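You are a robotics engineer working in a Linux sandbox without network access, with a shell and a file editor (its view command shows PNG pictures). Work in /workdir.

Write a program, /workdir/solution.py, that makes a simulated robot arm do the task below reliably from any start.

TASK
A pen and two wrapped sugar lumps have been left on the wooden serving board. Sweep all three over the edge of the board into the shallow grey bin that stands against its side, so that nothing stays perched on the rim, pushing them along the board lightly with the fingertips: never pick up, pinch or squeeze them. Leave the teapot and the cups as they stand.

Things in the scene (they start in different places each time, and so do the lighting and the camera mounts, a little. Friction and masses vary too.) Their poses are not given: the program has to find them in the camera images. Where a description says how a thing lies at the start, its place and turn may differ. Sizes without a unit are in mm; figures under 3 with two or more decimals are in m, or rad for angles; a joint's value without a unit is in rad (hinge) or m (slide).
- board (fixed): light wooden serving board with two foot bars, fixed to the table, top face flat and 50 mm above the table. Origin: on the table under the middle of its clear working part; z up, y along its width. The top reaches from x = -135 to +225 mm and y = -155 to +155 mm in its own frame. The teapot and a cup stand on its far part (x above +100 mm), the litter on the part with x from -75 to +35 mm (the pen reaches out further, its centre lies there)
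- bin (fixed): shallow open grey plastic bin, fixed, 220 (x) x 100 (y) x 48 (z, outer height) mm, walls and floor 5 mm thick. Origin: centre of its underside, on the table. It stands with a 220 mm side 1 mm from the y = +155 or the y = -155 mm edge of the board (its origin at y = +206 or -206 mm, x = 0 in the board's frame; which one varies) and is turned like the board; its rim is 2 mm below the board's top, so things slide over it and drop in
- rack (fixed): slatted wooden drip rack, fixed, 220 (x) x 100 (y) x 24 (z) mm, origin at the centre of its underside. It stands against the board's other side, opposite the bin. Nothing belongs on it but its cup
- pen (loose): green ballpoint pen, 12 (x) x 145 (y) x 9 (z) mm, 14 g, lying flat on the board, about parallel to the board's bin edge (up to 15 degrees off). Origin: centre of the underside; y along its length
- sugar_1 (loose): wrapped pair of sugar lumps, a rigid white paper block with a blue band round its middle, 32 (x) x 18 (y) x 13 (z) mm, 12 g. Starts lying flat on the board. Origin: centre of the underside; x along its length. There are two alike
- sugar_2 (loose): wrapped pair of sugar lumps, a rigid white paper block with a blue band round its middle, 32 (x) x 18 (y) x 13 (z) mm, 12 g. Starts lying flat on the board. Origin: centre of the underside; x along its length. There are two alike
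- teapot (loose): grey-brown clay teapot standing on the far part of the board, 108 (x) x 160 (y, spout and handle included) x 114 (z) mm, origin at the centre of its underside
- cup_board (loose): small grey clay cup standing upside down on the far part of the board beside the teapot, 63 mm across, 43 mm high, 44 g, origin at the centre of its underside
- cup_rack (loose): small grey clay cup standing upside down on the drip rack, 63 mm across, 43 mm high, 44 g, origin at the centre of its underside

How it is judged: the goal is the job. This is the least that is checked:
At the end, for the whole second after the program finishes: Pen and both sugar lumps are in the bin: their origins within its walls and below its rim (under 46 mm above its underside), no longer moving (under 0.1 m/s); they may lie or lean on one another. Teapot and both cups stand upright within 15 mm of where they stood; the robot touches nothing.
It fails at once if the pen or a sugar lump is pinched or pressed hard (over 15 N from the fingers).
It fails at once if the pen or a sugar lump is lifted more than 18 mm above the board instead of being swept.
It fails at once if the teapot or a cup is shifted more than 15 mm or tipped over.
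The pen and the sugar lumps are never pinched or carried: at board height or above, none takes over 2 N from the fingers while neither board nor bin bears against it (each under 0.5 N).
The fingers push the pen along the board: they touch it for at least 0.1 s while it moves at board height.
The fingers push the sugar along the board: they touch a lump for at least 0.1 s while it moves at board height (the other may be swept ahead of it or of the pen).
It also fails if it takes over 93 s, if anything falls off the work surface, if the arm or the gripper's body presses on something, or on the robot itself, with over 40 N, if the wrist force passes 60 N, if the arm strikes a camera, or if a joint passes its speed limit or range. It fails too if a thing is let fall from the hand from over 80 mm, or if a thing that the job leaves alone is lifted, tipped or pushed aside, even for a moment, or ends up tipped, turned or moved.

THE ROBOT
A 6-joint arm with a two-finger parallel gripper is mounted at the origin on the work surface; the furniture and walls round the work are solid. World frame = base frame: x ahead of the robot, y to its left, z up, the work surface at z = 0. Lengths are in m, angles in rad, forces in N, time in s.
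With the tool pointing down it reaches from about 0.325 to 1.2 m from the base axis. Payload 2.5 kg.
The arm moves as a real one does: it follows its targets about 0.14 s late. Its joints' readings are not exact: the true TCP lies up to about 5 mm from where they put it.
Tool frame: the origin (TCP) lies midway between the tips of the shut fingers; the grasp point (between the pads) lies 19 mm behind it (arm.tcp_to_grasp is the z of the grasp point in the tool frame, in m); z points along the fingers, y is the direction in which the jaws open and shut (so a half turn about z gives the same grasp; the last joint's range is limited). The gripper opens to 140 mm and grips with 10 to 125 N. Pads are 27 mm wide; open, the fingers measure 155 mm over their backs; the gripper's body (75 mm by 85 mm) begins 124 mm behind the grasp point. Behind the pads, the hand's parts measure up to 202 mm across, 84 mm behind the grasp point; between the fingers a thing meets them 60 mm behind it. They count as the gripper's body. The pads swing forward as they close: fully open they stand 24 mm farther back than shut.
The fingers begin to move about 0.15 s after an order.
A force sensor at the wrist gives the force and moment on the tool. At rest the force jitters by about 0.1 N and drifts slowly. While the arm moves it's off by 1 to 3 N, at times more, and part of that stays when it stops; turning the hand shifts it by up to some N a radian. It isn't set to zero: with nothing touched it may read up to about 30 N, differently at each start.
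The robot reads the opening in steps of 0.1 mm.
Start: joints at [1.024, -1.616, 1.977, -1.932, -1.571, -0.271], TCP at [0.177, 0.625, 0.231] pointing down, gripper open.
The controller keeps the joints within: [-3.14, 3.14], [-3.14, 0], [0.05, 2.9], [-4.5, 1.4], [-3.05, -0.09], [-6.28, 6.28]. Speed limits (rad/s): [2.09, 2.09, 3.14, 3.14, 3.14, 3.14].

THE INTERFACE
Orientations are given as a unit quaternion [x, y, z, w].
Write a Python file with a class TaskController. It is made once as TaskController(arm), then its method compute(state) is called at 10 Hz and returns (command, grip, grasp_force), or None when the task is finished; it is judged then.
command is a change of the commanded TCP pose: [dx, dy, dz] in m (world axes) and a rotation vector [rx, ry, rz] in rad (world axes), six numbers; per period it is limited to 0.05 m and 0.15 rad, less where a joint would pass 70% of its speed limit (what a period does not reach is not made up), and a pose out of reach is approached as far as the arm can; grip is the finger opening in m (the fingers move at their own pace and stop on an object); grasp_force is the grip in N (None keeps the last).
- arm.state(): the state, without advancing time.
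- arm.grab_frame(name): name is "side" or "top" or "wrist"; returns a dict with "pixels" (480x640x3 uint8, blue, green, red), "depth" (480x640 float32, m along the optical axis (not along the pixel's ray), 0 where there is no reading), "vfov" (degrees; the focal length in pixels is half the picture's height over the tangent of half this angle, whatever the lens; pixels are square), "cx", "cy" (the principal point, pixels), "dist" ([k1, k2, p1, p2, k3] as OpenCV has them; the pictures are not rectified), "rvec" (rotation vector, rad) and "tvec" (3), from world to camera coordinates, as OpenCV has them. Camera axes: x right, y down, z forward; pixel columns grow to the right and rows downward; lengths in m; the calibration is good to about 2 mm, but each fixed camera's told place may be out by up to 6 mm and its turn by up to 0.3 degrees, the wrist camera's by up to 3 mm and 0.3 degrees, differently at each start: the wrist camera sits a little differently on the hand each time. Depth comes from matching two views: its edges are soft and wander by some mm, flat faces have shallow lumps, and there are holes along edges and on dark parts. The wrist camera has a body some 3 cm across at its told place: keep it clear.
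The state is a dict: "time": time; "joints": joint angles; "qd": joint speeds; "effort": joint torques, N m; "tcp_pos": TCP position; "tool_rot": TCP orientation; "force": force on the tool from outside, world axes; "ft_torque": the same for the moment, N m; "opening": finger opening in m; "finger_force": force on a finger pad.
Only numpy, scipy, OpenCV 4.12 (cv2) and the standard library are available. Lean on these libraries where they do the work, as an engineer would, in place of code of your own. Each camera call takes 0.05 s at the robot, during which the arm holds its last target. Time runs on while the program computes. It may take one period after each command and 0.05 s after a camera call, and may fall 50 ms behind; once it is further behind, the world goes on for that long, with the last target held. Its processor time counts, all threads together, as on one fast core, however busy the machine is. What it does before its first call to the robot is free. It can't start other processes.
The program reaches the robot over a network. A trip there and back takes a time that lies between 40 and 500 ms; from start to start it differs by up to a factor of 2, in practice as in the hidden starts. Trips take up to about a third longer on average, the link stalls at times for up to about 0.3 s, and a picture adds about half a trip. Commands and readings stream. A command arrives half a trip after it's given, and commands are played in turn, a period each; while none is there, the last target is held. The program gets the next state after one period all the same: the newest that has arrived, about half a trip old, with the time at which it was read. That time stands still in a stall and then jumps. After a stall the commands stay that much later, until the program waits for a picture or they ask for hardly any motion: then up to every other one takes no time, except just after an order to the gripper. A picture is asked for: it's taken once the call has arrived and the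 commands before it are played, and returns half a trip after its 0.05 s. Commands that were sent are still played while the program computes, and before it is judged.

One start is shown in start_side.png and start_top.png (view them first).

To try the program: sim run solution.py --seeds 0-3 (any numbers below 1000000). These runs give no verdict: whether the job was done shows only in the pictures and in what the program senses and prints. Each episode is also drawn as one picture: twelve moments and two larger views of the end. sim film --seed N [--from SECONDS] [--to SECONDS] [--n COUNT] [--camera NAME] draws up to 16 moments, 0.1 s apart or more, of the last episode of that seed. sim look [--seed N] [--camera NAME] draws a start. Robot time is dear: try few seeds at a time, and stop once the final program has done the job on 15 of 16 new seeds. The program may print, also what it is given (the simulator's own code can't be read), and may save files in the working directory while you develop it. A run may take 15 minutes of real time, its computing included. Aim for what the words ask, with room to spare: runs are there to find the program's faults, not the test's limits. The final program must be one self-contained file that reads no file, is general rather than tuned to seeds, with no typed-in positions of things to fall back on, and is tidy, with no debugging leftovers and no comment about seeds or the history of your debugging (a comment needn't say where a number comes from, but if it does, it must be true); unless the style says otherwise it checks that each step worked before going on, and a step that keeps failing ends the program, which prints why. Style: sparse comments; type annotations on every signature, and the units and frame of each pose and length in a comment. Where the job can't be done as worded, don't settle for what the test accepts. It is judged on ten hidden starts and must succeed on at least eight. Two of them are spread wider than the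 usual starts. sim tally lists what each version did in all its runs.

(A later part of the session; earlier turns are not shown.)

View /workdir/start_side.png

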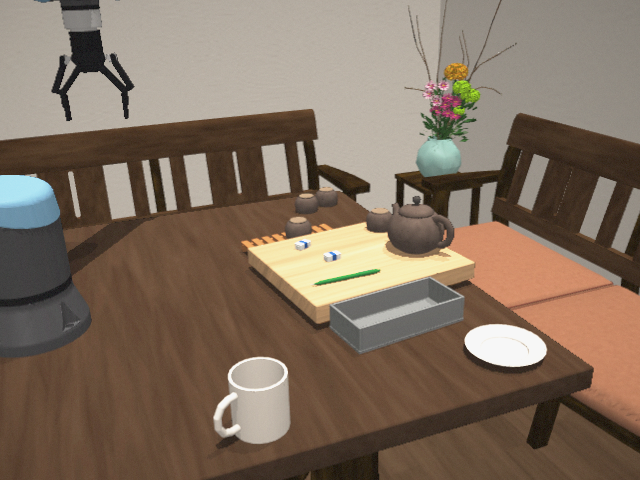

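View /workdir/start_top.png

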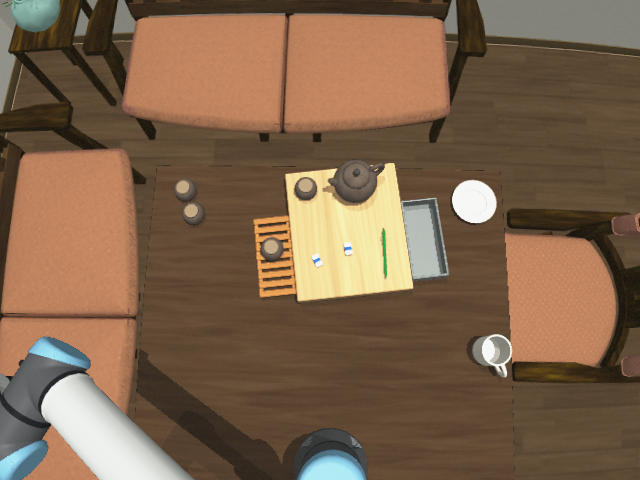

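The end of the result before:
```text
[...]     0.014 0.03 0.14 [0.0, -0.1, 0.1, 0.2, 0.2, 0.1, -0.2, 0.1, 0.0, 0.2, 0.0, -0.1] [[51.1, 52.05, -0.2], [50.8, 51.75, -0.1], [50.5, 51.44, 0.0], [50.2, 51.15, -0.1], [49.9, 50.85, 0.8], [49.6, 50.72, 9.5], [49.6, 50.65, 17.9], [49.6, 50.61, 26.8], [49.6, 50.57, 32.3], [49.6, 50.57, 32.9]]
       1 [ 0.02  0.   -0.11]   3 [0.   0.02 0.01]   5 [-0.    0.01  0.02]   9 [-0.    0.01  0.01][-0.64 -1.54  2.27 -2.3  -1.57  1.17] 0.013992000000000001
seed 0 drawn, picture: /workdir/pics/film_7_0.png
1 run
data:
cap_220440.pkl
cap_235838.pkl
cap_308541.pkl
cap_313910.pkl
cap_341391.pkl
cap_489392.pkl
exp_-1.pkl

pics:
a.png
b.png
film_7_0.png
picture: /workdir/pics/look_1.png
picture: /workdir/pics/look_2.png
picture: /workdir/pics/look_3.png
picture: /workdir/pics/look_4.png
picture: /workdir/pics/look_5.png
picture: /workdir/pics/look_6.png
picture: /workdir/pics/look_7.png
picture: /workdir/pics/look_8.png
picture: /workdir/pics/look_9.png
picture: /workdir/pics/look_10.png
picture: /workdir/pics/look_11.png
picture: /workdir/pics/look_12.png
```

```bash
cd /workdir; python3 - <<'E'
import cv2,numpy as np,pickle
I=[cv2.imread(f'pics/look_{i}.png') for i in range(1,13)];print(I[0].shape)
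I=[cv2.resize(i[120:360,170:490],None,fx=1.4,fy=1.4) for i in I]
cv2.imwrite('pics/a.png',np.vstack([np.hstack(I[i:i+4]) for i in(0,4,8)]))
d=pickle.load(open('data/exp_-1.pkl','rb'));print(d.keys())
z=lambda k:cv2.resize(d[k]['side']['pixels'][110:350,150:470],None,fx=2,fy=2,interpolation=cv2.INTER_CUBIC)
cv2.imwrite('pics/b.png',np.vstack([np.hstack([d[k]['wrist']['pixels'] for k in('survey','g0.014_-0.14','g0.06_0.05')]),np.hstack([z('low'),z('g0.014_0.14'),z('g0.06_0.05')])]))
E
```

View /workdir/pics/a.png

View /workdir/pics/b.png

```text
(480, 640, 3)
dict_keys(['start', 'survey', 'low', 'g0_0.05', 'g0.014_0.05', 'g0.06_0.05', 'g0.014_-0.14', 'g0.014_0.14'])
```

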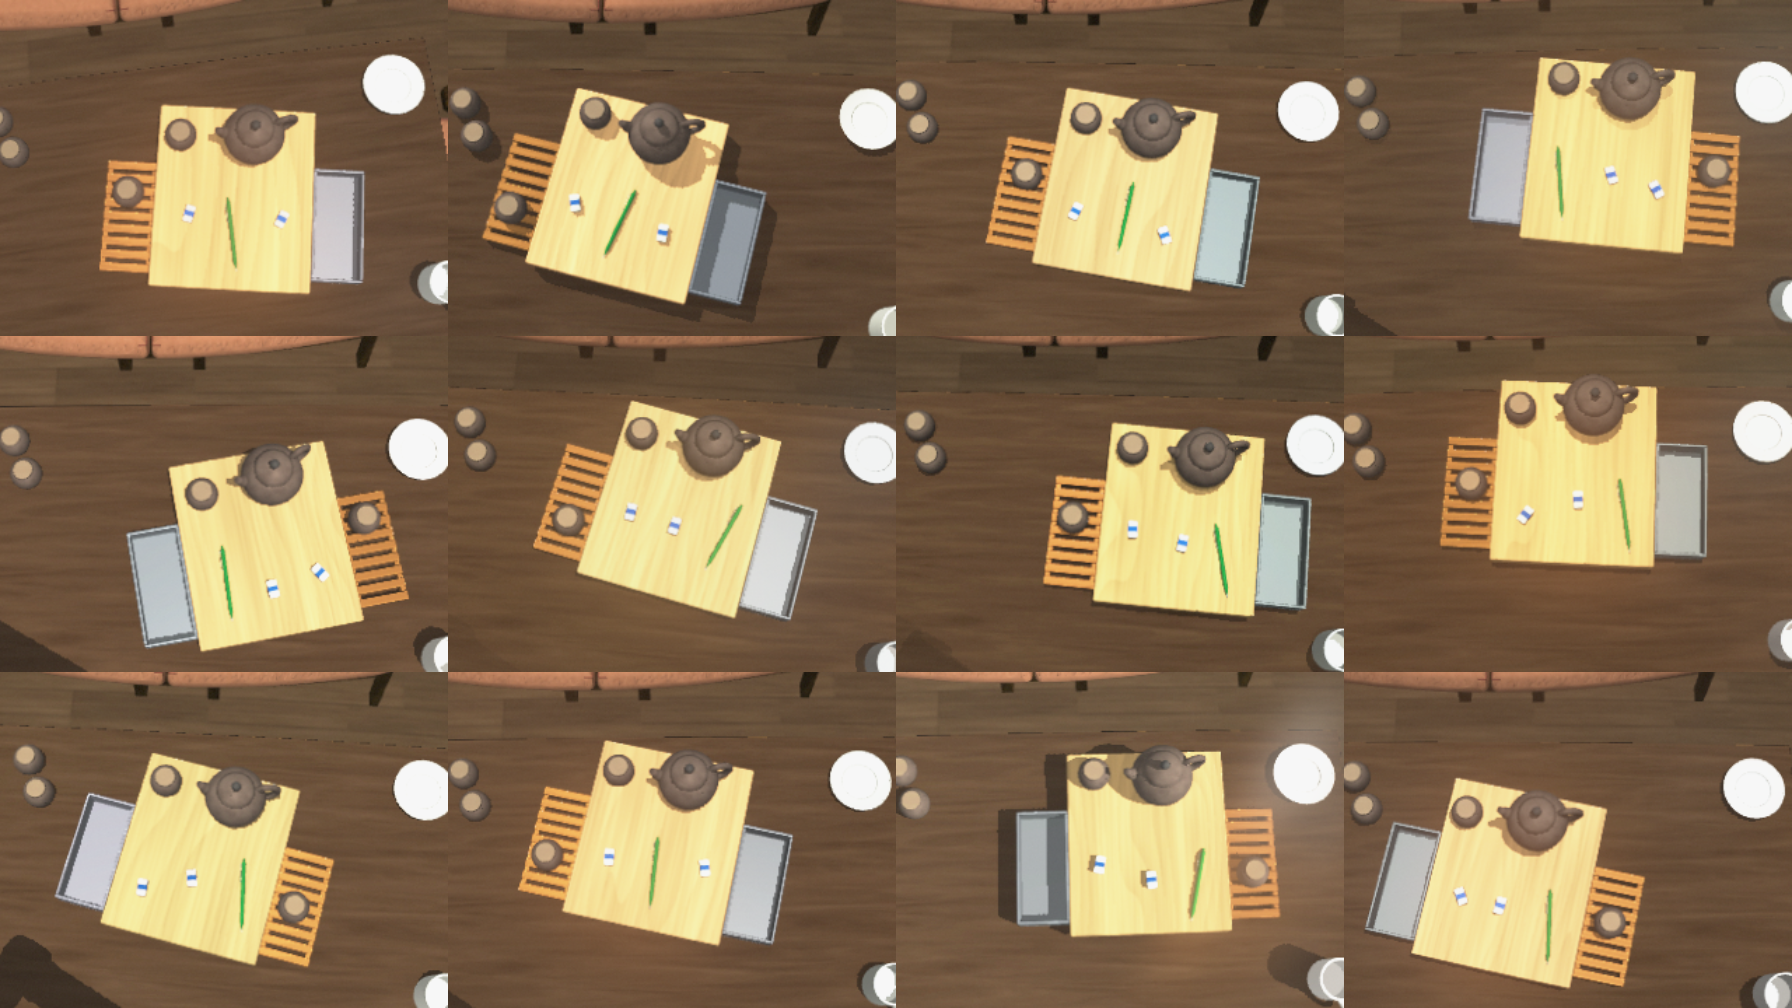

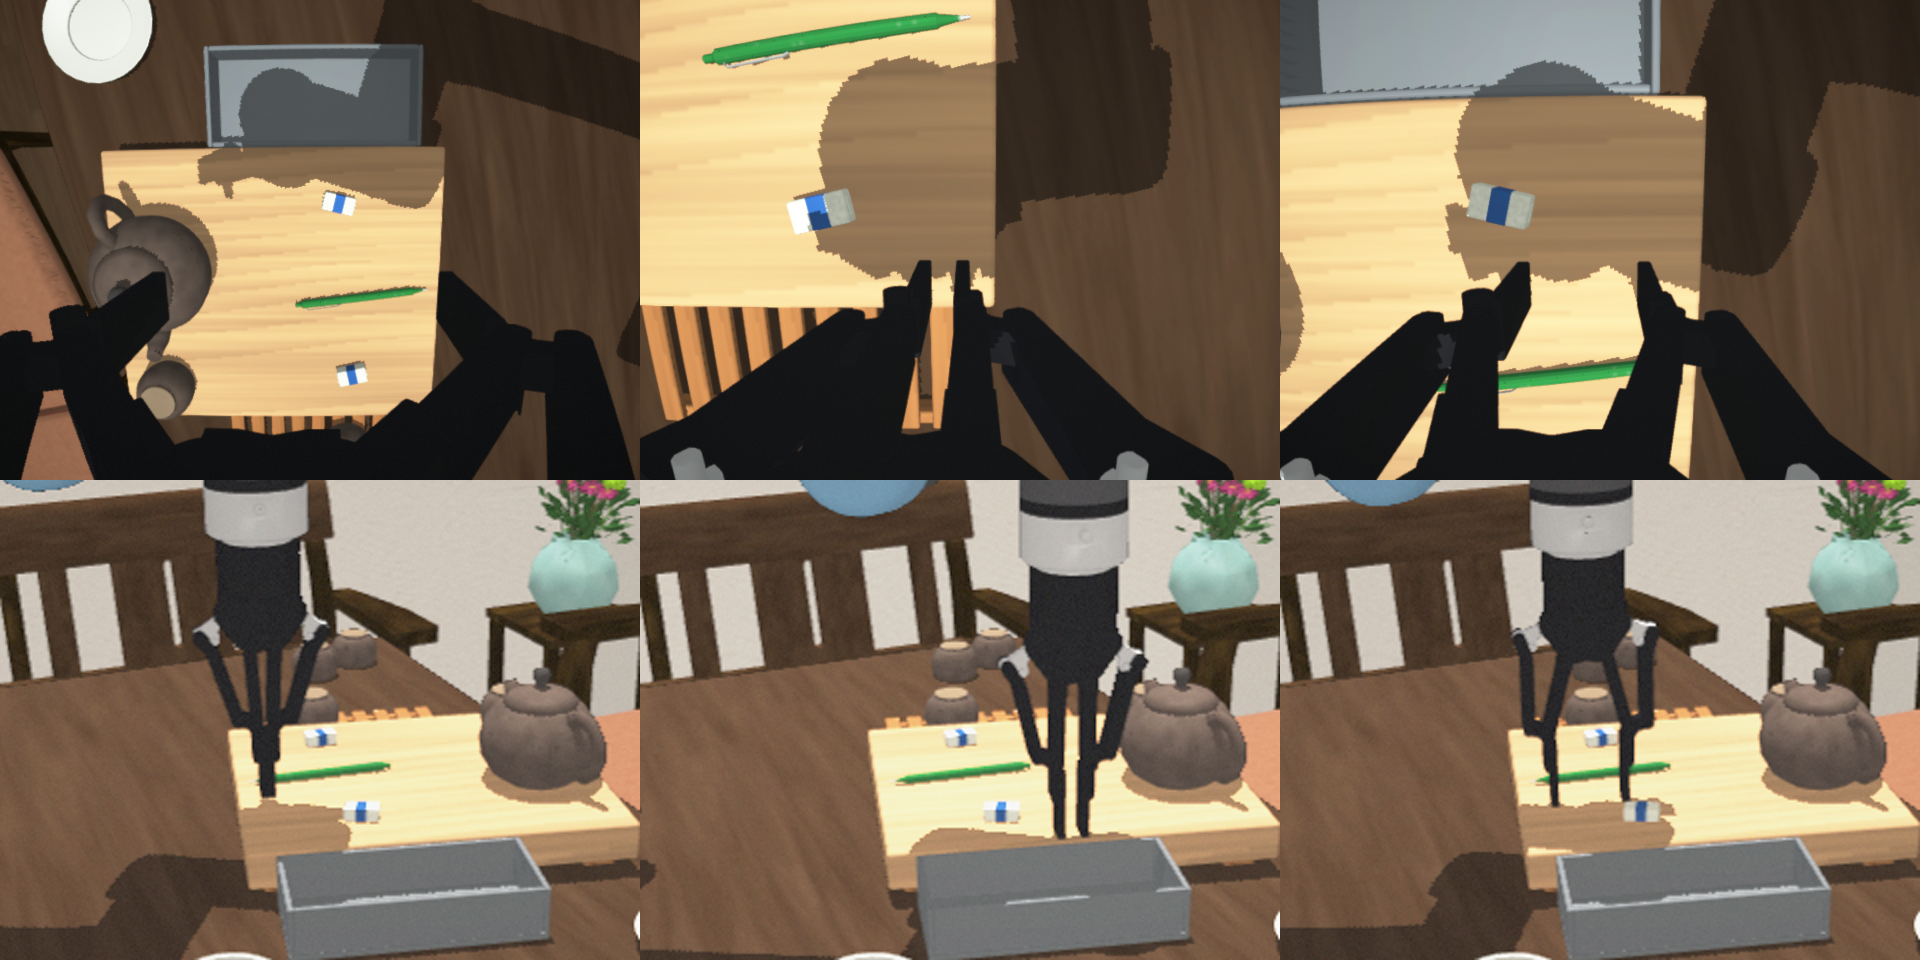

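```bash
cd /workdir; cat > solution.py <<'E'
"""Sweep a pen and two sugar lumps off the serving board into the bin beside it.

Lengths are in m, angles in rad, forces in N and times in s.
World frame: the robot's base frame.
Board frame: the board's own origin and x axis, with y towards the bin (mirrored if need be).
A heading is a direction in the board frame: 0 faces the bin, positive leans towards +x.
A hand pose is [x, y, heading] of the TCP in the board frame, with the tool pointing down and
the tool's x axis along the heading, so that the two fingertips push side by side.
"""
from collections import deque
from collections.abc import Generator, Iterator
from dataclasses import dataclass
from typing import Any

import cv2
import numpy as np
from scipy import ndimage
from scipy.spatial.transform import Rotation

Array = np.ndarray
Steps = Generator[Array, None, Any]  # yields one command per period

PERIOD = 0.1  # s
LAST_STROKE_TIME = 78.0  # s
MAX_FAILURES = 4  # strokes in a row that bring nothing into the bin

# The scene: m, board frame.
BOARD_TOP = 0.050
BOARD_SIZE = (0.360, 0.310)
BOARD_CENTRE_X = 0.045
EDGE_Y = 0.155
CROCKERY_X = 0.090
BIN_Y = 0.206
BIN_HALF_INSIDE = (0.105, 0.045)
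RIM_TOP = 0.048
RACK_TOP = 0.024
SIZE = {"pen": (0.145, 0.012, 0.009), "lump": (0.032, 0.018, 0.013)}  # length, width, height
COUNT = {"pen": 1, "lump": 2}

# The hand: m, tool frame.
FULL_OPENING = 0.140
FINGER_HALF_WIDTH = 0.0135
FINGER_THICKNESS = 0.0075
FINGER_LINK = 0.100
FINGER_LINK_INSET = 0.005
OUTLINE_HEIGHT = (0.0, 0.055, 0.062, 0.150)  # above the fingertips
OUTLINE_X = (0.014, 0.014, 0.020, 0.025)  # half extent
OUTLINE_Y = (0.008, 0.015, 0.033, 0.058)  # half extent, beyond half the opening

# The strokes: m, board frame, unless stated.
SURVEY_POSE, SURVEY_HEIGHT = (0.0, 0.065, 0.0), 0.190  # hand pose; fingertips above the board
BIN_VIEW_POSE, BIN_VIEW_HEIGHT = (-0.015, 0.170, 0.0), 0.130  # likewise
HOVER_HEIGHT = 0.035  # fingertips above the board
SWEEP_HEIGHT = 0.0018  # likewise
TOUCH_RANGE = 0.0075  # searched above and below the board's nominal top
CHECK_Y = 0.130  # a piece is looked at here before it goes over the edge
DROP_Y = 0.185  # where a sweep would leave the piece's centre
LUMP_DROP_X = (-0.060, 0.030)
LUMP_SPACING = 0.045
WALL_ROOM_PLANNED, WALL_ROOM_LEAST = 0.020, 0.010  # from a piece to the bin's end walls
CLEARANCES = (0.010, 0.004)  # round the hand: wanted, least
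STANDOFFS = (0.013, 0.008)  # from the fingers to a piece on the way down: wanted, least
OPENING = {"pen": 0.060, "lump": 0.010}
TURN_RADIUS = {"pen": 0.110, "lump": 0.050}
SLANT = {"pen": 0.35, "lump": 0.15}  # rad, travel off the heading that friction carries
STEEP_SLANT = 0.60  # rad

TRAVEL_SPEED, DESCENT_SPEED, PUSH_SPEED, TOUCH_SPEED = 0.22, 0.05, 0.05, 0.0014  # m/s
TRAVEL_TURN_RATE, PUSH_TURN_RATE = 0.9, 0.6  # rad/s
TOUCH_LEAD = 0.0005  # m, how far the target may run below the reading, world z
TOUCH_FORCE, BUMP_FORCE = 1.5, 6.0  # N
GRIP_FORCE = 10.0  # N


class Failure(Exception):
    """The job cannot go on."""


class StrokeAborted(Exception):
    """A stroke went wrong and has to be planned again."""


def direction(heading: float) -> Array:
    """Unit vector of a heading (rad), board frame."""
    return np.array([np.sin(heading), np.cos(heading)])


def wrap(angle: float, period: float) -> float:
    """The angle (rad) nearest to zero, modulo the period (rad)."""
    return (angle + period / 2) % period - period / 2


def fit_rectangle(points: Array) -> tuple[Array, Array, float]:
    """Centre (m), [length, width] (m) and long side's angle from x (rad), in the points' frame."""
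    centre, (a, b), degrees = cv2.minAreaRect(points.astype(np.float32))
    angle = wrap(np.radians(degrees + (90 if b > a else 0)), np.pi)
    return np.array(centre), np.array([max(a, b), min(a, b)]), angle


def blobs(mask: Array, count: int, bridge: int = 1) -> list[Array]:
    """The largest blobs of a mask, joined over gaps narrower than `bridge` pixels."""
    labels, _ = ndimage.label(ndimage.maximum_filter(mask, bridge))
    areas = np.bincount(labels[mask], minlength=1)
    return [mask & (labels == i) for i in np.argsort(-areas)[:count] if areas[i] >= 20]


def fingertip_setback(opening: float) -> float:
    """How far (m, tool z) the fingertips stand behind the TCP at an opening (m)."""
    shut, opened = np.sqrt(FINGER_LINK**2 - (np.array([0, opening / 2]) - FINGER_LINK_INSET) ** 2)
    return float(shut - opened)


class View:
    """A camera frame with a ray for each pixel."""

    def __init__(self, frame: dict[str, Any]) -> None:
        rows, cols = frame["depth"].shape
        focal = rows / 2 / np.tan(np.radians(frame["vfov"]) / 2)
        matrix = np.array([[focal, 0, frame["cx"]], [0, focal, frame["cy"]], [0, 0, 1]])
        pixels = np.dstack(np.meshgrid(np.arange(cols), np.arange(rows))).astype(np.float32)
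        ideal = cv2.undistortPoints(pixels.reshape(-1, 1, 2), matrix, frame["dist"])
        rotation = Rotation.from_rotvec(frame["rvec"]).as_matrix()
        depth = cv2.medianBlur(frame["depth"], 3)
        self.eye = -rotation.T @ frame["tvec"]  # m, world
        self.rays = np.dstack([ideal.reshape(rows, cols, 2), np.ones((rows, cols))]) @ rotation
        # m, world; NaN where there is no reading
        self.points = self.eye + self.rays * np.where(depth > 0, depth, np.nan)[..., None]
        self.hue, self.sat, self.val = cv2.split(cv2.cvtColor(frame["pixels"], cv2.COLOR_BGR2HSV))

    def on_plane(self, z: float) -> Array:
        """Each pixel's [x, y] (m, world) on the level plane at z (m, world)."""
        return self.eye[:2] + self.rays[..., :2] * (z - self.eye[2]) / self.rays[..., 2:]

    def coloured(self, hues: tuple[int, int], sat: int, val: int) -> Array:
        return (self.hue >= hues[0]) & (self.hue <= hues[1]) & (self.sat > sat) & (self.val > val)


@dataclass
class Board:
    origin: Array  # [x, y], m, world
    axes: Array  # rows: the board's x and y axes, world
    top: float = BOARD_TOP  # m, world z as the arm reads it

    def local(self, points: Array) -> Array:
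        """World points (m) as [x, y] (m) in the board frame."""
        return (points[..., :2] - self.origin) @ self.axes.T

    def tcp_pose(self, hand: Array, height: float, opening: float) -> Array:
        """TCP [x, y, z, yaw] (m, rad, world) for a hand pose, fingertips `height` (m) up."""
        normal = np.arctan2(self.axes[1, 1], self.axes[1, 0])
        return np.r_[self.origin + hand[:2] @ self.axes,
                     self.top + height - fingertip_setback(opening),
                     normal - np.linalg.det(self.axes) * hand[2]]

    def cloud(self, view: View) -> Array:
        """The view's points (m, board frame), levelled on the board's top."""
        xy, z = self.local(view.points), view.points[..., 2]
        top = (np.abs(xy) < (CROCKERY_X, EDGE_Y - 0.01)).all(-1) & (np.abs(z - BOARD_TOP) < 0.025)
        return np.dstack([xy, z - (np.median(z[top]) - BOARD_TOP if top.any() else 0.0)])


@dataclass
class Piece:
    kind: str
    centre: Array  # [x, y], m, board frame
    angle: float  # rad, of its length from the board's x axis
    in_bin: bool

    def outline(self) -> Array:
        """Points (m, board frame) round its top face."""
        length, width, height = SIZE[self.kind]
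        along, across = direction(np.pi / 2 - self.angle), direction(-self.angle)
        return np.array([[*(self.centre + a * length * along + b * width * across), BOARD_TOP + height]
                         for a in np.linspace(-0.5, 0.5, 25) for b in (-0.5, 0.0, 0.5)])


@dataclass
class Stroke:
    piece: Piece
    opening: float  # m
    hand: Array  # hand poses (m, rad, board frame)
    track: Array | None = None  # sweeps only: the piece's centre (m, board frame) at each pose

    def index_at(self, y: float) -> int:
        """The first pose at which the piece has been reached and is at y (m, board frame)."""
        return max(1, int(np.argmax(self.track[:, 1] >= y)))

    def wall_room(self, drift: float = 0.0) -> float:
        """Room (m) to the bin's end walls if the piece is `drift` (m, board x) off its track."""
        x = self.track[self.index_at(EDGE_Y), 0] + drift
        return BIN_HALF_INSIDE[0] - SIZE[self.piece.kind][0] / 2 - abs(x)


def find_board(view: View) -> Board | None:
    """The board's frame, its y axis not yet turned towards the bin."""
    wood = view.coloured((10, 35), 35, 70) & (np.abs(view.points[..., 2] - BOARD_TOP) < 0.025)
    if not wood.any():
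        return None
    wood &= np.abs(view.points[..., 2] - np.median(view.points[wood, 2])) < 0.014
    for blob in blobs(ndimage.binary_opening(wood, np.ones((5, 5))), 3):
        centre, size, angle = fit_rectangle(view.on_plane(BOARD_TOP)[blob])
        if np.abs(size - BOARD_SIZE).max() < 0.018:
            axes = np.array([[np.cos(angle), np.sin(angle)], [-np.sin(angle), np.cos(angle)]])
            return Board(centre - BOARD_CENTRE_X * axes[0], axes)
    return None


def find_bin_side(view: View, board: Board) -> int:
    """The sign of y on the side that is grey rather than wooden."""
    xy = board.local(view.on_plane(RACK_TOP))
    saturation = {side: np.median(view.sat[(np.abs(xy - (0, side * BIN_Y)) < (0.09, 0.03)).all(-1)])
                  for side in (1, -1)}
    return min(saturation, key=saturation.get)


def find_crockery(view: View, board: Board) -> Array:
    """Points (m, board frame) on the teapot and the two cups."""
    cloud = board.cloud(view)
    x, y, z = np.moveaxis(cloud, -1, 0)
    on_board = (x > CROCKERY_X) & (z > BOARD_TOP + 0.015)
    on_rack = (y < -EDGE_Y - 0.012) & (z > BOARD_TOP - 0.004)
    return cloud[(on_board | on_rack) & (np.abs(cloud) < 0.25).all(-1)]


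def find_pieces(view: View, board: Board) -> list[Piece]:
    """The litter on the board, on the rim or in the bin, from a wrist picture."""
    cloud = board.cloud(view)
    xy = board.local(view.on_plane(board.top + 0.006))
    area = (np.abs(xy - (0, 0.055)) < (0.17, 0.215)).all(-1) & ~(cloud[..., 2] > BOARD_TOP + 0.04)
    found = [("pen", blob) for blob in blobs(area & view.coloured((42, 85), 100, 35), 1, 9)]
    found += [("lump", blob) for blob in blobs(area & view.coloured((98, 125), 115, 50), 2, 3)]
    pieces = []
    for kind, blob in found:
        middle = xy[blob].mean(0)
        heights = cloud[blob & np.isfinite(cloud[..., 2]), 2]
        sunk = heights.size > 0 and np.percentile(heights, 90) < RIM_TOP - 0.002
        over_bin = (np.abs(middle - (0, BIN_Y)) < np.add(BIN_HALF_INSIDE, 0.008)).all()
        if kind == "lump" and middle[1] < EDGE_Y - 0.015:
            blob = add_wrapper(view, blob, np.linalg.norm(xy - middle, axis=-1))
        centre, _, angle = fit_rectangle(xy[blob])
        pieces.append(Piece(kind, centre, angle, bool(sunk and over_bin)))
    return pieces


def add_wrapper(view: View, band: Array, distance: Array) -> Array:
    """A lump's blue band with the white paper beside it; `distance` (m) is from the band."""
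    lit = view.val > 60
    wood_sat = np.median(view.sat[lit & (distance < 0.04)])
    paper = lit & (distance < 0.023) & ((view.sat < 0.6 * wood_sat) | (view.hue > 90))
    return ndimage.binary_propagation(band, mask=band | paper)


def plan_sweep(piece: Piece, drop_x: float, heading: float, standoff: float, slant: float) -> Stroke:
    """Meet the piece at `heading` (rad), steer it over the edge at `drop_x` (m, board frame)."""
    length, width, _ = SIZE[piece.kind]
    skew = heading + piece.angle
    reach = FINGER_HALF_WIDTH + (length * abs(np.sin(skew)) + width * abs(np.cos(skew))) / 2  # m
    step = 0.001  # m
    turn = step / TURN_RADIUS[piece.kind]  # rad
    centre = piece.centre
    hand = [np.r_[centre - (reach + gap) * direction(heading), heading] for gap in (standoff, 0.0)]
    track = [centre, centre]
    while centre[1] < DROP_Y:
        aim = np.arctan2(drop_x - centre[0], max(CHECK_Y - centre[1], 0.02))
        # The pen has to cross the edge parallel to it; a lump may face where it is going.
        facing = 0.0 if piece.kind == "pen" else np.clip(aim, -0.5, 0.5)
        heading += np.clip(facing - heading, -turn, turn)
        centre = centre + step * direction(np.clip(aim, heading - slant, heading + slant))
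        hand.append(np.r_[centre - reach * direction(heading), heading])
        track.append(centre)
    return Stroke(piece, OPENING[piece.kind], np.array(hand), np.array(track))


def plan_end_push(pen: Piece, standoff: float) -> Stroke:
    """Slide the pen lengthwise to the bin's middle with a finger's back, from `standoff` (m)."""
    along = direction(np.pi / 2 - pen.angle) * (1 if pen.centre[0] < 0 else -1)
    contact = pen.centre - (SIZE["pen"][0] / 2 + FINGER_THICKNESS) * along  # m, board frame
    travel = -pen.centre[0] / along[0]  # m
    unseen_tip = 0.004  # m; the metal tip is not green, which shifts the centre that is seen
    return Stroke(pen, 0.0, np.array([np.r_[contact + s * along, -pen.angle]
                                      for s in (-standoff - unseen_tip, travel)]))


def candidate_strokes(piece: Piece, pieces: list[Piece]) -> Iterator[Stroke]:
    """Ways to move the piece on, the best first."""
    if piece.kind == "pen":
        for slant, room in ((SLANT["pen"], WALL_ROOM_PLANNED), (STEEP_SLANT, WALL_ROOM_LEAST)):
            sweeps = [plan_sweep(piece, 0.0, -piece.angle, gap, slant) for gap in STANDOFFS]
            if sweeps[0].wall_room() >= room:
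                yield from sweeps
            else:
                yield from (plan_end_push(piece, gap) for gap in STANDOFFS)
        return
    taken = [other.centre[0] for other in pieces if other.in_bin and other.kind == "lump"]
    drop_x = min(np.linspace(*LUMP_DROP_X, 46), key=lambda x: abs(x - piece.centre[0])
                 + 10 * sum(max(0.0, LUMP_SPACING - abs(x - other)) for other in taken))
    square_on = -piece.angle if abs(piece.angle) < 0.9 else wrap(-piece.angle, np.pi / 2)
    for x in (drop_x, LUMP_DROP_X[0]):
        for heading in (square_on, square_on / 2, 0.0):
            for gap in STANDOFFS:
                yield plan_sweep(piece, x, heading, gap, SLANT["lump"])


def clearance(hand: Array, opening: float, points: Array) -> float:
    """Least level distance (m) from the lowered hand at a pose to points (m, board frame)."""
    offset, height = points[:, :2] - hand[:2], points[:, 2] - BOARD_TOP
    gap_x = np.abs(offset @ direction(hand[2])) - np.interp(height, OUTLINE_HEIGHT, OUTLINE_X)
    gap_y = (np.abs(offset @ direction(hand[2] + np.pi / 2)) - opening / 2
             - np.interp(height, OUTLINE_HEIGHT, OUTLINE_Y))
    return float(np.hypot(gap_x.clip(0), gap_y.clip(0)).min(initial=np.inf))


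def choose_stroke(pieces: list[Piece], crockery: Array) -> Stroke:
    """A stroke clear of the crockery (m, board frame), for the piece nearest the bin if possible."""
    left = sorted((p for p in pieces if not p.in_bin), key=lambda p: -p.centre[1])
    for piece in left:
        others = np.vstack([crockery] + [p.outline() for p in left if p is not piece])
        for least in CLEARANCES:
            for stroke in candidate_strokes(piece, pieces):
                if clearance(stroke.hand[0], stroke.opening, others) >= least and all(
                        clearance(hand, stroke.opening, crockery) >= least for hand in stroke.hand[1::5]):
                    return stroke
    raise Failure("there is no room for the fingers behind the remaining litter")


def choose_touch_pose(pieces: list[Piece], crockery: Array, near: Array) -> Array:
    """A hand pose (m, rad, board frame) over bare board, close to the hand pose `near`."""
    things = np.vstack([crockery] + [p.outline() for p in pieces])
    poses = [np.array([x, y, near[2]])
             for x in np.arange(-0.11, 0.045, 0.01) for y in np.arange(-0.13, 0.135, 0.01)]
    for pose in sorted(poses, key=lambda p: np.linalg.norm(p - near)):
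        if clearance(pose, OPENING["lump"], things) > STANDOFFS[0]:
            return pose
    raise Failure("there is no bare spot at which to feel for the board")


class TaskController:
    def __init__(self, arm: Any) -> None:
        self.arm = arm
        self.state: dict[str, Any] = {}
        self.forces: deque[Array] = deque(maxlen=6)  # the latest readings, N, world axes
        self.target = np.zeros(4)  # commanded TCP [x, y, z, yaw], m and rad, world
        self.opening = FULL_OPENING  # m, commanded
        self.board: Board | None = None
        self.steps = self.run()

    def compute(self, state: dict[str, Any]) -> tuple[Array, float, float] | None:
        self.state = state
        self.forces.append(np.array(state["force"]))
        command = next(self.steps, None)
        return None if command is None else (command, self.opening, GRIP_FORCE)

    def run(self) -> Steps:
        self.target = self.measured_pose()
        try:
            yield from self.clear_board()
            print("Done: the pen and both lumps are seen in the bin.")
        except Failure as failure:
            print(f"Stopped: {failure}.")
            rise = max(0.0, BOARD_TOP + SURVEY_HEIGHT - self.target[2])  # m, world z
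            yield from self.glide(self.target + (0, 0, rise, 0), TRAVEL_SPEED)

    def clear_board(self) -> Steps:
        crockery = yield from self.locate_board()
        pieces = yield from self.survey()
        start = choose_stroke(pieces, crockery).hand[0]
        yield from self.touch_board(choose_touch_pose(pieces, crockery, start))
        failures = 0
        while left := [p.kind for p in pieces if not p.in_bin]:
            if failures >= MAX_FAILURES:
                raise Failure(f"{failures} strokes in a row did not help; left: {', '.join(left)}")
            if self.state["time"] > LAST_STROKE_TIME:
                raise Failure(f"no time for another stroke; left: {', '.join(left)}")
            yield from self.perform(choose_stroke(pieces, crockery))
            pieces = yield from self.survey()
            failures = 0 if sum(not p.in_bin for p in pieces) < len(left) else failures + 1
        if len(pieces) < sum(COUNT.values()):
            raise Failure(f"board and rim look clear, but only {len(pieces)} pieces are seen in the bin")

    def locate_board(self) -> Steps:
        """Find the board from above, then from the wrist; returns the crockery (m, board frame)."""
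        view, self.board = yield from self.look_for_board("top")
        side = find_bin_side(view, self.board)
        self.board.axes[1] *= side
        crockery = find_crockery(view, self.board)
        yield from self.go_to_view(SURVEY_POSE, SURVEY_HEIGHT + 0.03)
        _, self.board = yield from self.look_for_board("wrist")
        self.board.axes[1] *= side
        return crockery

    def look_for_board(self, camera: str) -> Steps:
        for _ in range(5):
            view = View(self.arm.grab_frame(camera))
            if board := find_board(view):
                return view, board
            yield from self.hold(2)
        raise Failure(f"the {camera} camera does not show the board")

    def survey(self) -> Steps:
        """Returns the pieces, with a closer look into the bin if any is unseen or at the rim."""
        yield from self.go_to_view(SURVEY_POSE, SURVEY_HEIGHT)
        pieces = self.look()
        on_board = [p for p in pieces if not p.in_bin and p.centre[1] < EDGE_Y - 0.005]
        if len(on_board) + sum(p.in_bin for p in pieces) == sum(COUNT.values()):
            return pieces
        yield from self.go_to_view(BIN_VIEW_POSE, BIN_VIEW_HEIGHT)
        return on_board + [p for p in self.look() if p.centre[1] >= EDGE_Y - 0.010]

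    def look(self) -> list[Piece]:
        return find_pieces(View(self.arm.grab_frame("wrist")), self.board)

    def touch_board(self, hand: Array) -> Steps:
        """Feel for the board's height at a hand pose (m, rad, board frame)."""
        yield from self.approach(hand, OPENING["lump"])
        yield from self.move(self.tcp_pose(hand, TOUCH_RANGE), DESCENT_SPEED)
        yield from self.hold(self.forces.maxlen)
        floor = self.tcp_pose(hand, -TOUCH_RANGE)[2]  # m, world z
        free = deque((force[2] for force in self.forces), maxlen=15)  # N, world z
        deadline = self.state["time"] + 25.0
        while self.forces[-1][2] - np.median(free) < TOUCH_FORCE:
            z = self.state["tcp_pos"][2]
            if z < floor or self.state["time"] > deadline:
                raise Failure("the fingertips did not meet the board")
            free.append(self.forces[-1][2])
            drop = np.clip(self.target[2] - z + TOUCH_LEAD, 0.0, TOUCH_SPEED * PERIOD)
            yield self.step_to(self.target - (0, 0, drop, 0))
        self.board.top = self.state["tcp_pos"][2] + fingertip_setback(self.opening)
        yield self.step_to(self.tcp_pose(hand, SWEEP_HEIGHT))
        yield from self.move(self.tcp_pose(hand, HOVER_HEIGHT), TRAVEL_SPEED)

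    def perform(self, stroke: Stroke) -> Steps:
        yield from self.approach(stroke.hand[0], stroke.opening)
        path = np.array([self.tcp_pose(hand, SWEEP_HEIGHT) for hand in stroke.hand])
        try:
            yield from self.guarded(self.move(path[0], DESCENT_SPEED))
            if stroke.track is None:
                yield from self.guarded(self.push(path))
            else:
                check = stroke.index_at(CHECK_Y)
                yield from self.guarded(self.push(path[:check + 1]))
                self.check_on_track(stroke, check)
                yield from self.guarded(self.push(path[check:]))
        except StrokeAborted as reason:
            print(f"Stroke on the {stroke.piece.kind} broken off: {reason}.")
        # Backing off first keeps the rising fingers from dragging a piece up with them.
        back = path[0, :2] - self.target[:2]  # m, world
        back *= 0.005 / max(np.linalg.norm(back), 0.005)
        yield from self.glide(self.target + (*back, 0.001, 0), TRAVEL_SPEED)
        yield from self.glide(self.target + (0, 0, 2 * HOVER_HEIGHT, 0), TRAVEL_SPEED)

    def check_on_track(self, stroke: Stroke, index: int) -> None:
        """Make sure that the piece is ahead of the fingers and will fall between the bin's walls."""
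        drifts = [p.centre - stroke.track[index] for p in self.look() if p.kind == stroke.piece.kind]
        drift = min(drifts, key=np.linalg.norm, default=None)  # m, board frame
        if drift is None or np.linalg.norm(drift) > stroke.opening / 2 + 0.010:
            raise StrokeAborted("it is no longer ahead of the fingertips")
        if stroke.wall_room(drift[0]) < WALL_ROOM_LEAST:
            raise StrokeAborted("it would land on the bin's end wall")

    def go_to_view(self, hand: tuple[float, float, float], height: float) -> Steps:
        """Open the hand at a pose (m, rad, board frame), fingertips `height` (m) above the board."""
        yield from self.glide(self.board.tcp_pose(np.array(hand), height, FULL_OPENING), TRAVEL_SPEED)
        self.opening = FULL_OPENING
        yield from self.settle()

    def approach(self, hand: Array, opening: float) -> Steps:
        """Set the opening (m) and come down to hover over a hand pose (m, rad, board frame)."""
        self.opening = opening
        hover = self.tcp_pose(hand, HOVER_HEIGHT)
        above = hover.copy()
        above[2] = np.clip(self.target[2], hover[2], self.board.top + BIN_VIEW_HEIGHT)
        yield from self.move(above, TRAVEL_SPEED)
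        yield from self.move(hover, TRAVEL_SPEED)

    def tcp_pose(self, hand: Array, height: float) -> Array:
        """TCP [x, y, z, yaw] (m, rad, world) for a hand pose, fingertips `height` (m) up."""
        return self.board.tcp_pose(hand, height, self.opening)

    def measured_pose(self) -> Array:
        """TCP [x, y, z, yaw] (m, rad, world) as the arm reads it."""
        x_axis = Rotation.from_quat(self.state["tool_rot"]).apply([1, 0, 0])
        turn = wrap(np.arctan2(x_axis[1], x_axis[0]) - self.target[3], 2 * np.pi)
        return np.r_[self.state["tcp_pos"], self.target[3] + turn]

    def guarded(self, steps: Steps) -> Steps:
        """Run the steps until the wrist force jumps."""
        self.forces.clear()
        for command in steps:
            yield command
            if np.linalg.norm(self.forces[-1] - self.forces[0]) > BUMP_FORCE:
                raise StrokeAborted("the fingers met resistance")

    def push(self, path: Array) -> Steps:
        """Follow TCP poses [x, y, z, yaw] (m, rad, world) at a slow, even pace."""
        legs = np.diff(path, axis=0)
        times = np.r_[0, np.cumsum(np.maximum(np.linalg.norm(legs[:, :3], axis=1) / PUSH_SPEED,
                                              np.abs(legs[:, 3]) / PUSH_TURN_RATE))]
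        for time in np.arange(PERIOD, times[-1] + PERIOD, PERIOD):
            yield self.step_to(np.array([np.interp(time, times, column) for column in path.T]))
        yield from self.settle()

    def move(self, goal: Array, speed: float) -> Steps:
        """Go to a TCP pose [x, y, z, yaw] (m, rad, world) at a mean speed (m/s) and arrive."""
        yield from self.glide(goal, speed)
        yield from self.settle()

    def glide(self, goal: Array, speed: float) -> Steps:
        """Ease the target to a TCP pose [x, y, z, yaw] (m, rad, world) at a mean speed (m/s)."""
        start, change = self.target, goal - self.target
        distance = np.linalg.norm(change[:3])
        duration = max(distance / speed, abs(change[3]) / TRAVEL_TURN_RATE, 2.2 * np.sqrt(distance))
        for share in np.linspace(0, 1, int(duration / PERIOD) + 2)[1:]:
            yield self.step_to(start + change * share**2 * (3 - 2 * share))

    def settle(self) -> Steps:
        """Wait until arm and fingers are where they were sent."""
        for _ in range(40):
            yield from self.hold(1)
            error = self.measured_pose() - self.target
            if (np.linalg.norm(error[:3]) < 0.0007 and abs(error[3]) < 0.01
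                    and abs(self.state["opening"] - self.opening) < 0.002):
                return
        raise Failure("the arm or the fingers did not get to where they were sent")

    def hold(self, periods: int) -> Steps:
        for _ in range(periods):
            yield np.zeros(6)

    def step_to(self, pose: Array) -> Array:
        """The command that takes the target to a TCP pose [x, y, z, yaw] (m, rad, world)."""
        change, self.target = pose - self.target, pose
        return np.r_[change[:3], 0.0, 0.0, change[3]]
E
cat > dbg_tail.py <<'E'

import pickle as _pk
_fp=find_pieces; _T=TaskController; _fb=find_board
def find_board(v):
    b=_fb(v); print(' board',None if b is None else (b.origin.round(4),np.degrees(np.arctan2(b.axes[0,1],b.axes[0,0])).round(1))); return b
class _Arm:
    def __init__(s,a,c): s.a=a; s.c=c; s.fr=[]
    def grab_frame(s,n):
        f=s.a.grab_frame(n); s.fr.append((n,f,None if s.c.board is None else (s.c.board.origin,s.c.board.axes.copy(),s.c.board.top))); return f
class TaskController(_T):
    def __init__(s,arm): super().__init__(_Arm(arm,s))
    def look(s):
        ps=super().look(); print(' t=%.1f'%s.state['time'],' | '.join('%s %.0f %.0f a%.0f %s'%(p.kind,*(p.centre*1e3),np.degrees(p.angle),'IN' if p.in_bin else '') for p in ps)); return ps
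    def perform(s,k):
        print(' stroke',k.piece.kind,'END' if k.track is None else ('expect',(k.track[k.index_at(CHECK_Y)]*1e3).round(),'room %.0f'%(k.wall_room()*1e3)),'top %.1f'%(s.board.top*1e3),'clear %.0f'%(1e3*min(clearance(h,k.opening,s.cr) for h in k.hand[::5])))
        s.fm=0
        yield from super().perform(k)
        print('   force jump %.1f'%s.fm)
    def guarded(s,st):
        for c in super().guarded(st):
            yield c
            s.fm=max(s.fm,np.linalg.norm(s.forces[-1]-s.forces[0]))
    def locate_board(s):
        s.cr=yield from super().locate_board(); return s.cr
    def run(s):
        yield from super().run()
        k='%d'%(abs(s.arm.fr[0][1]['tvec'][0])*1e7); print(' dump',k); _pk.dump(s.arm.fr,open('data/run_%s.pkl'%k,'wb'))
E
cat solution.py dbg_tail.py > dbg.py
python3 - <<'E'
from solution import *
import glob,pickle
for f in sorted(glob.glob('data/cap*')):
    v=View(pickle.load(open(f,'rb'))['top']); b=find_board(v); s=find_bin_side(v,b); b.axes[1]*=s; c=find_crockery(v,b)
    print(b.origin,s,len(c),c[c[:,1]>-.16,0].min(),c[c[:,0]<.09,1].max())
d=pickle.load(open('data/exp_-1.pkl','rb'))
print(find_board(View(d['start']['top'])));b=find_board(View(d['survey']['wrist']));print(b);b.axes[1]*=-1
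for k in list(d)[1:]: print(k,[(p.kind,(p.centre*1e3).round(1),np.degrees(p.angle).round(),p.in_bin) for p in find_pieces(View(d[k]['wrist']),b)])
E
```

```text
[0.47391764 0.11444941] 1 2585 0.10887345836352098 -0.1703003222225665
[0.58839461 0.01641979] 1 2362 0.11033778171424567 -0.1674007950308601
[0.5262312 0.0356432] 1 2449 0.10220940999995473 -0.17236581013488256
[ 0.5586344  -0.05494757] -1 2541 0.10359589495753098 -0.17912730513182076
[ 0.48449918 -0.09768147] 1 2424 0.1096743615864383 -0.1852145448642627
[ 0.54209984 -0.03055307] -1 2577 0.10258108264842754 -0.17776412764943236
Board(origin=array([ 0.5586344 , -0.05494757]), axes=array([[ 0.96951731, -0.24502281],
       [ 0.24502281,  0.96951731]]), top=0.05)
Board(origin=array([ 0.56188106, -0.04811417]), axes=array([[ 0.9710446 , -0.23889829],
       [ 0.23889829,  0.9710446 ]]), top=0.05)
survey [('pen', array([-47.2,  -3.4]), np.float64(-7.0), False), ('lump', array([-25.5,  98.8]), np.float64(14.0), False), ('lump', array([-40.5, -96.5]), np.float64(-12.0), False)]
low [('pen', array([12.5, -8.3]), np.float64(-23.0), False), ('lump', array([-24.8, 100.3]), np.float64(14.0), False)]
g0_0.05 [('pen', array([14. , -7.7]), np.float64(-27.0), False), ('lump', array([-24.7, 100.3]), np.float64(14.0), False)]
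g0.014_0.05 [('pen', array([-100.9,    4.2]), np.float64(-7.0), False), ('lump', array([-24.7, 100.3]), np.float64(13.0), False)]
g0.06_0.05 [('pen', array([-58.1,  -1. ]), np.float64(-7.0), False), ('lump', array([-25.5, 100.2]), np.float64(13.0), False)]
g0.014_-0.14 [('pen', array([-49. ,  -1.9]), np.float64(-7.0), False), ('lump', array([-41.5, -93.3]), np.float64(-12.0), False)]
g0.014_0.14 []
```

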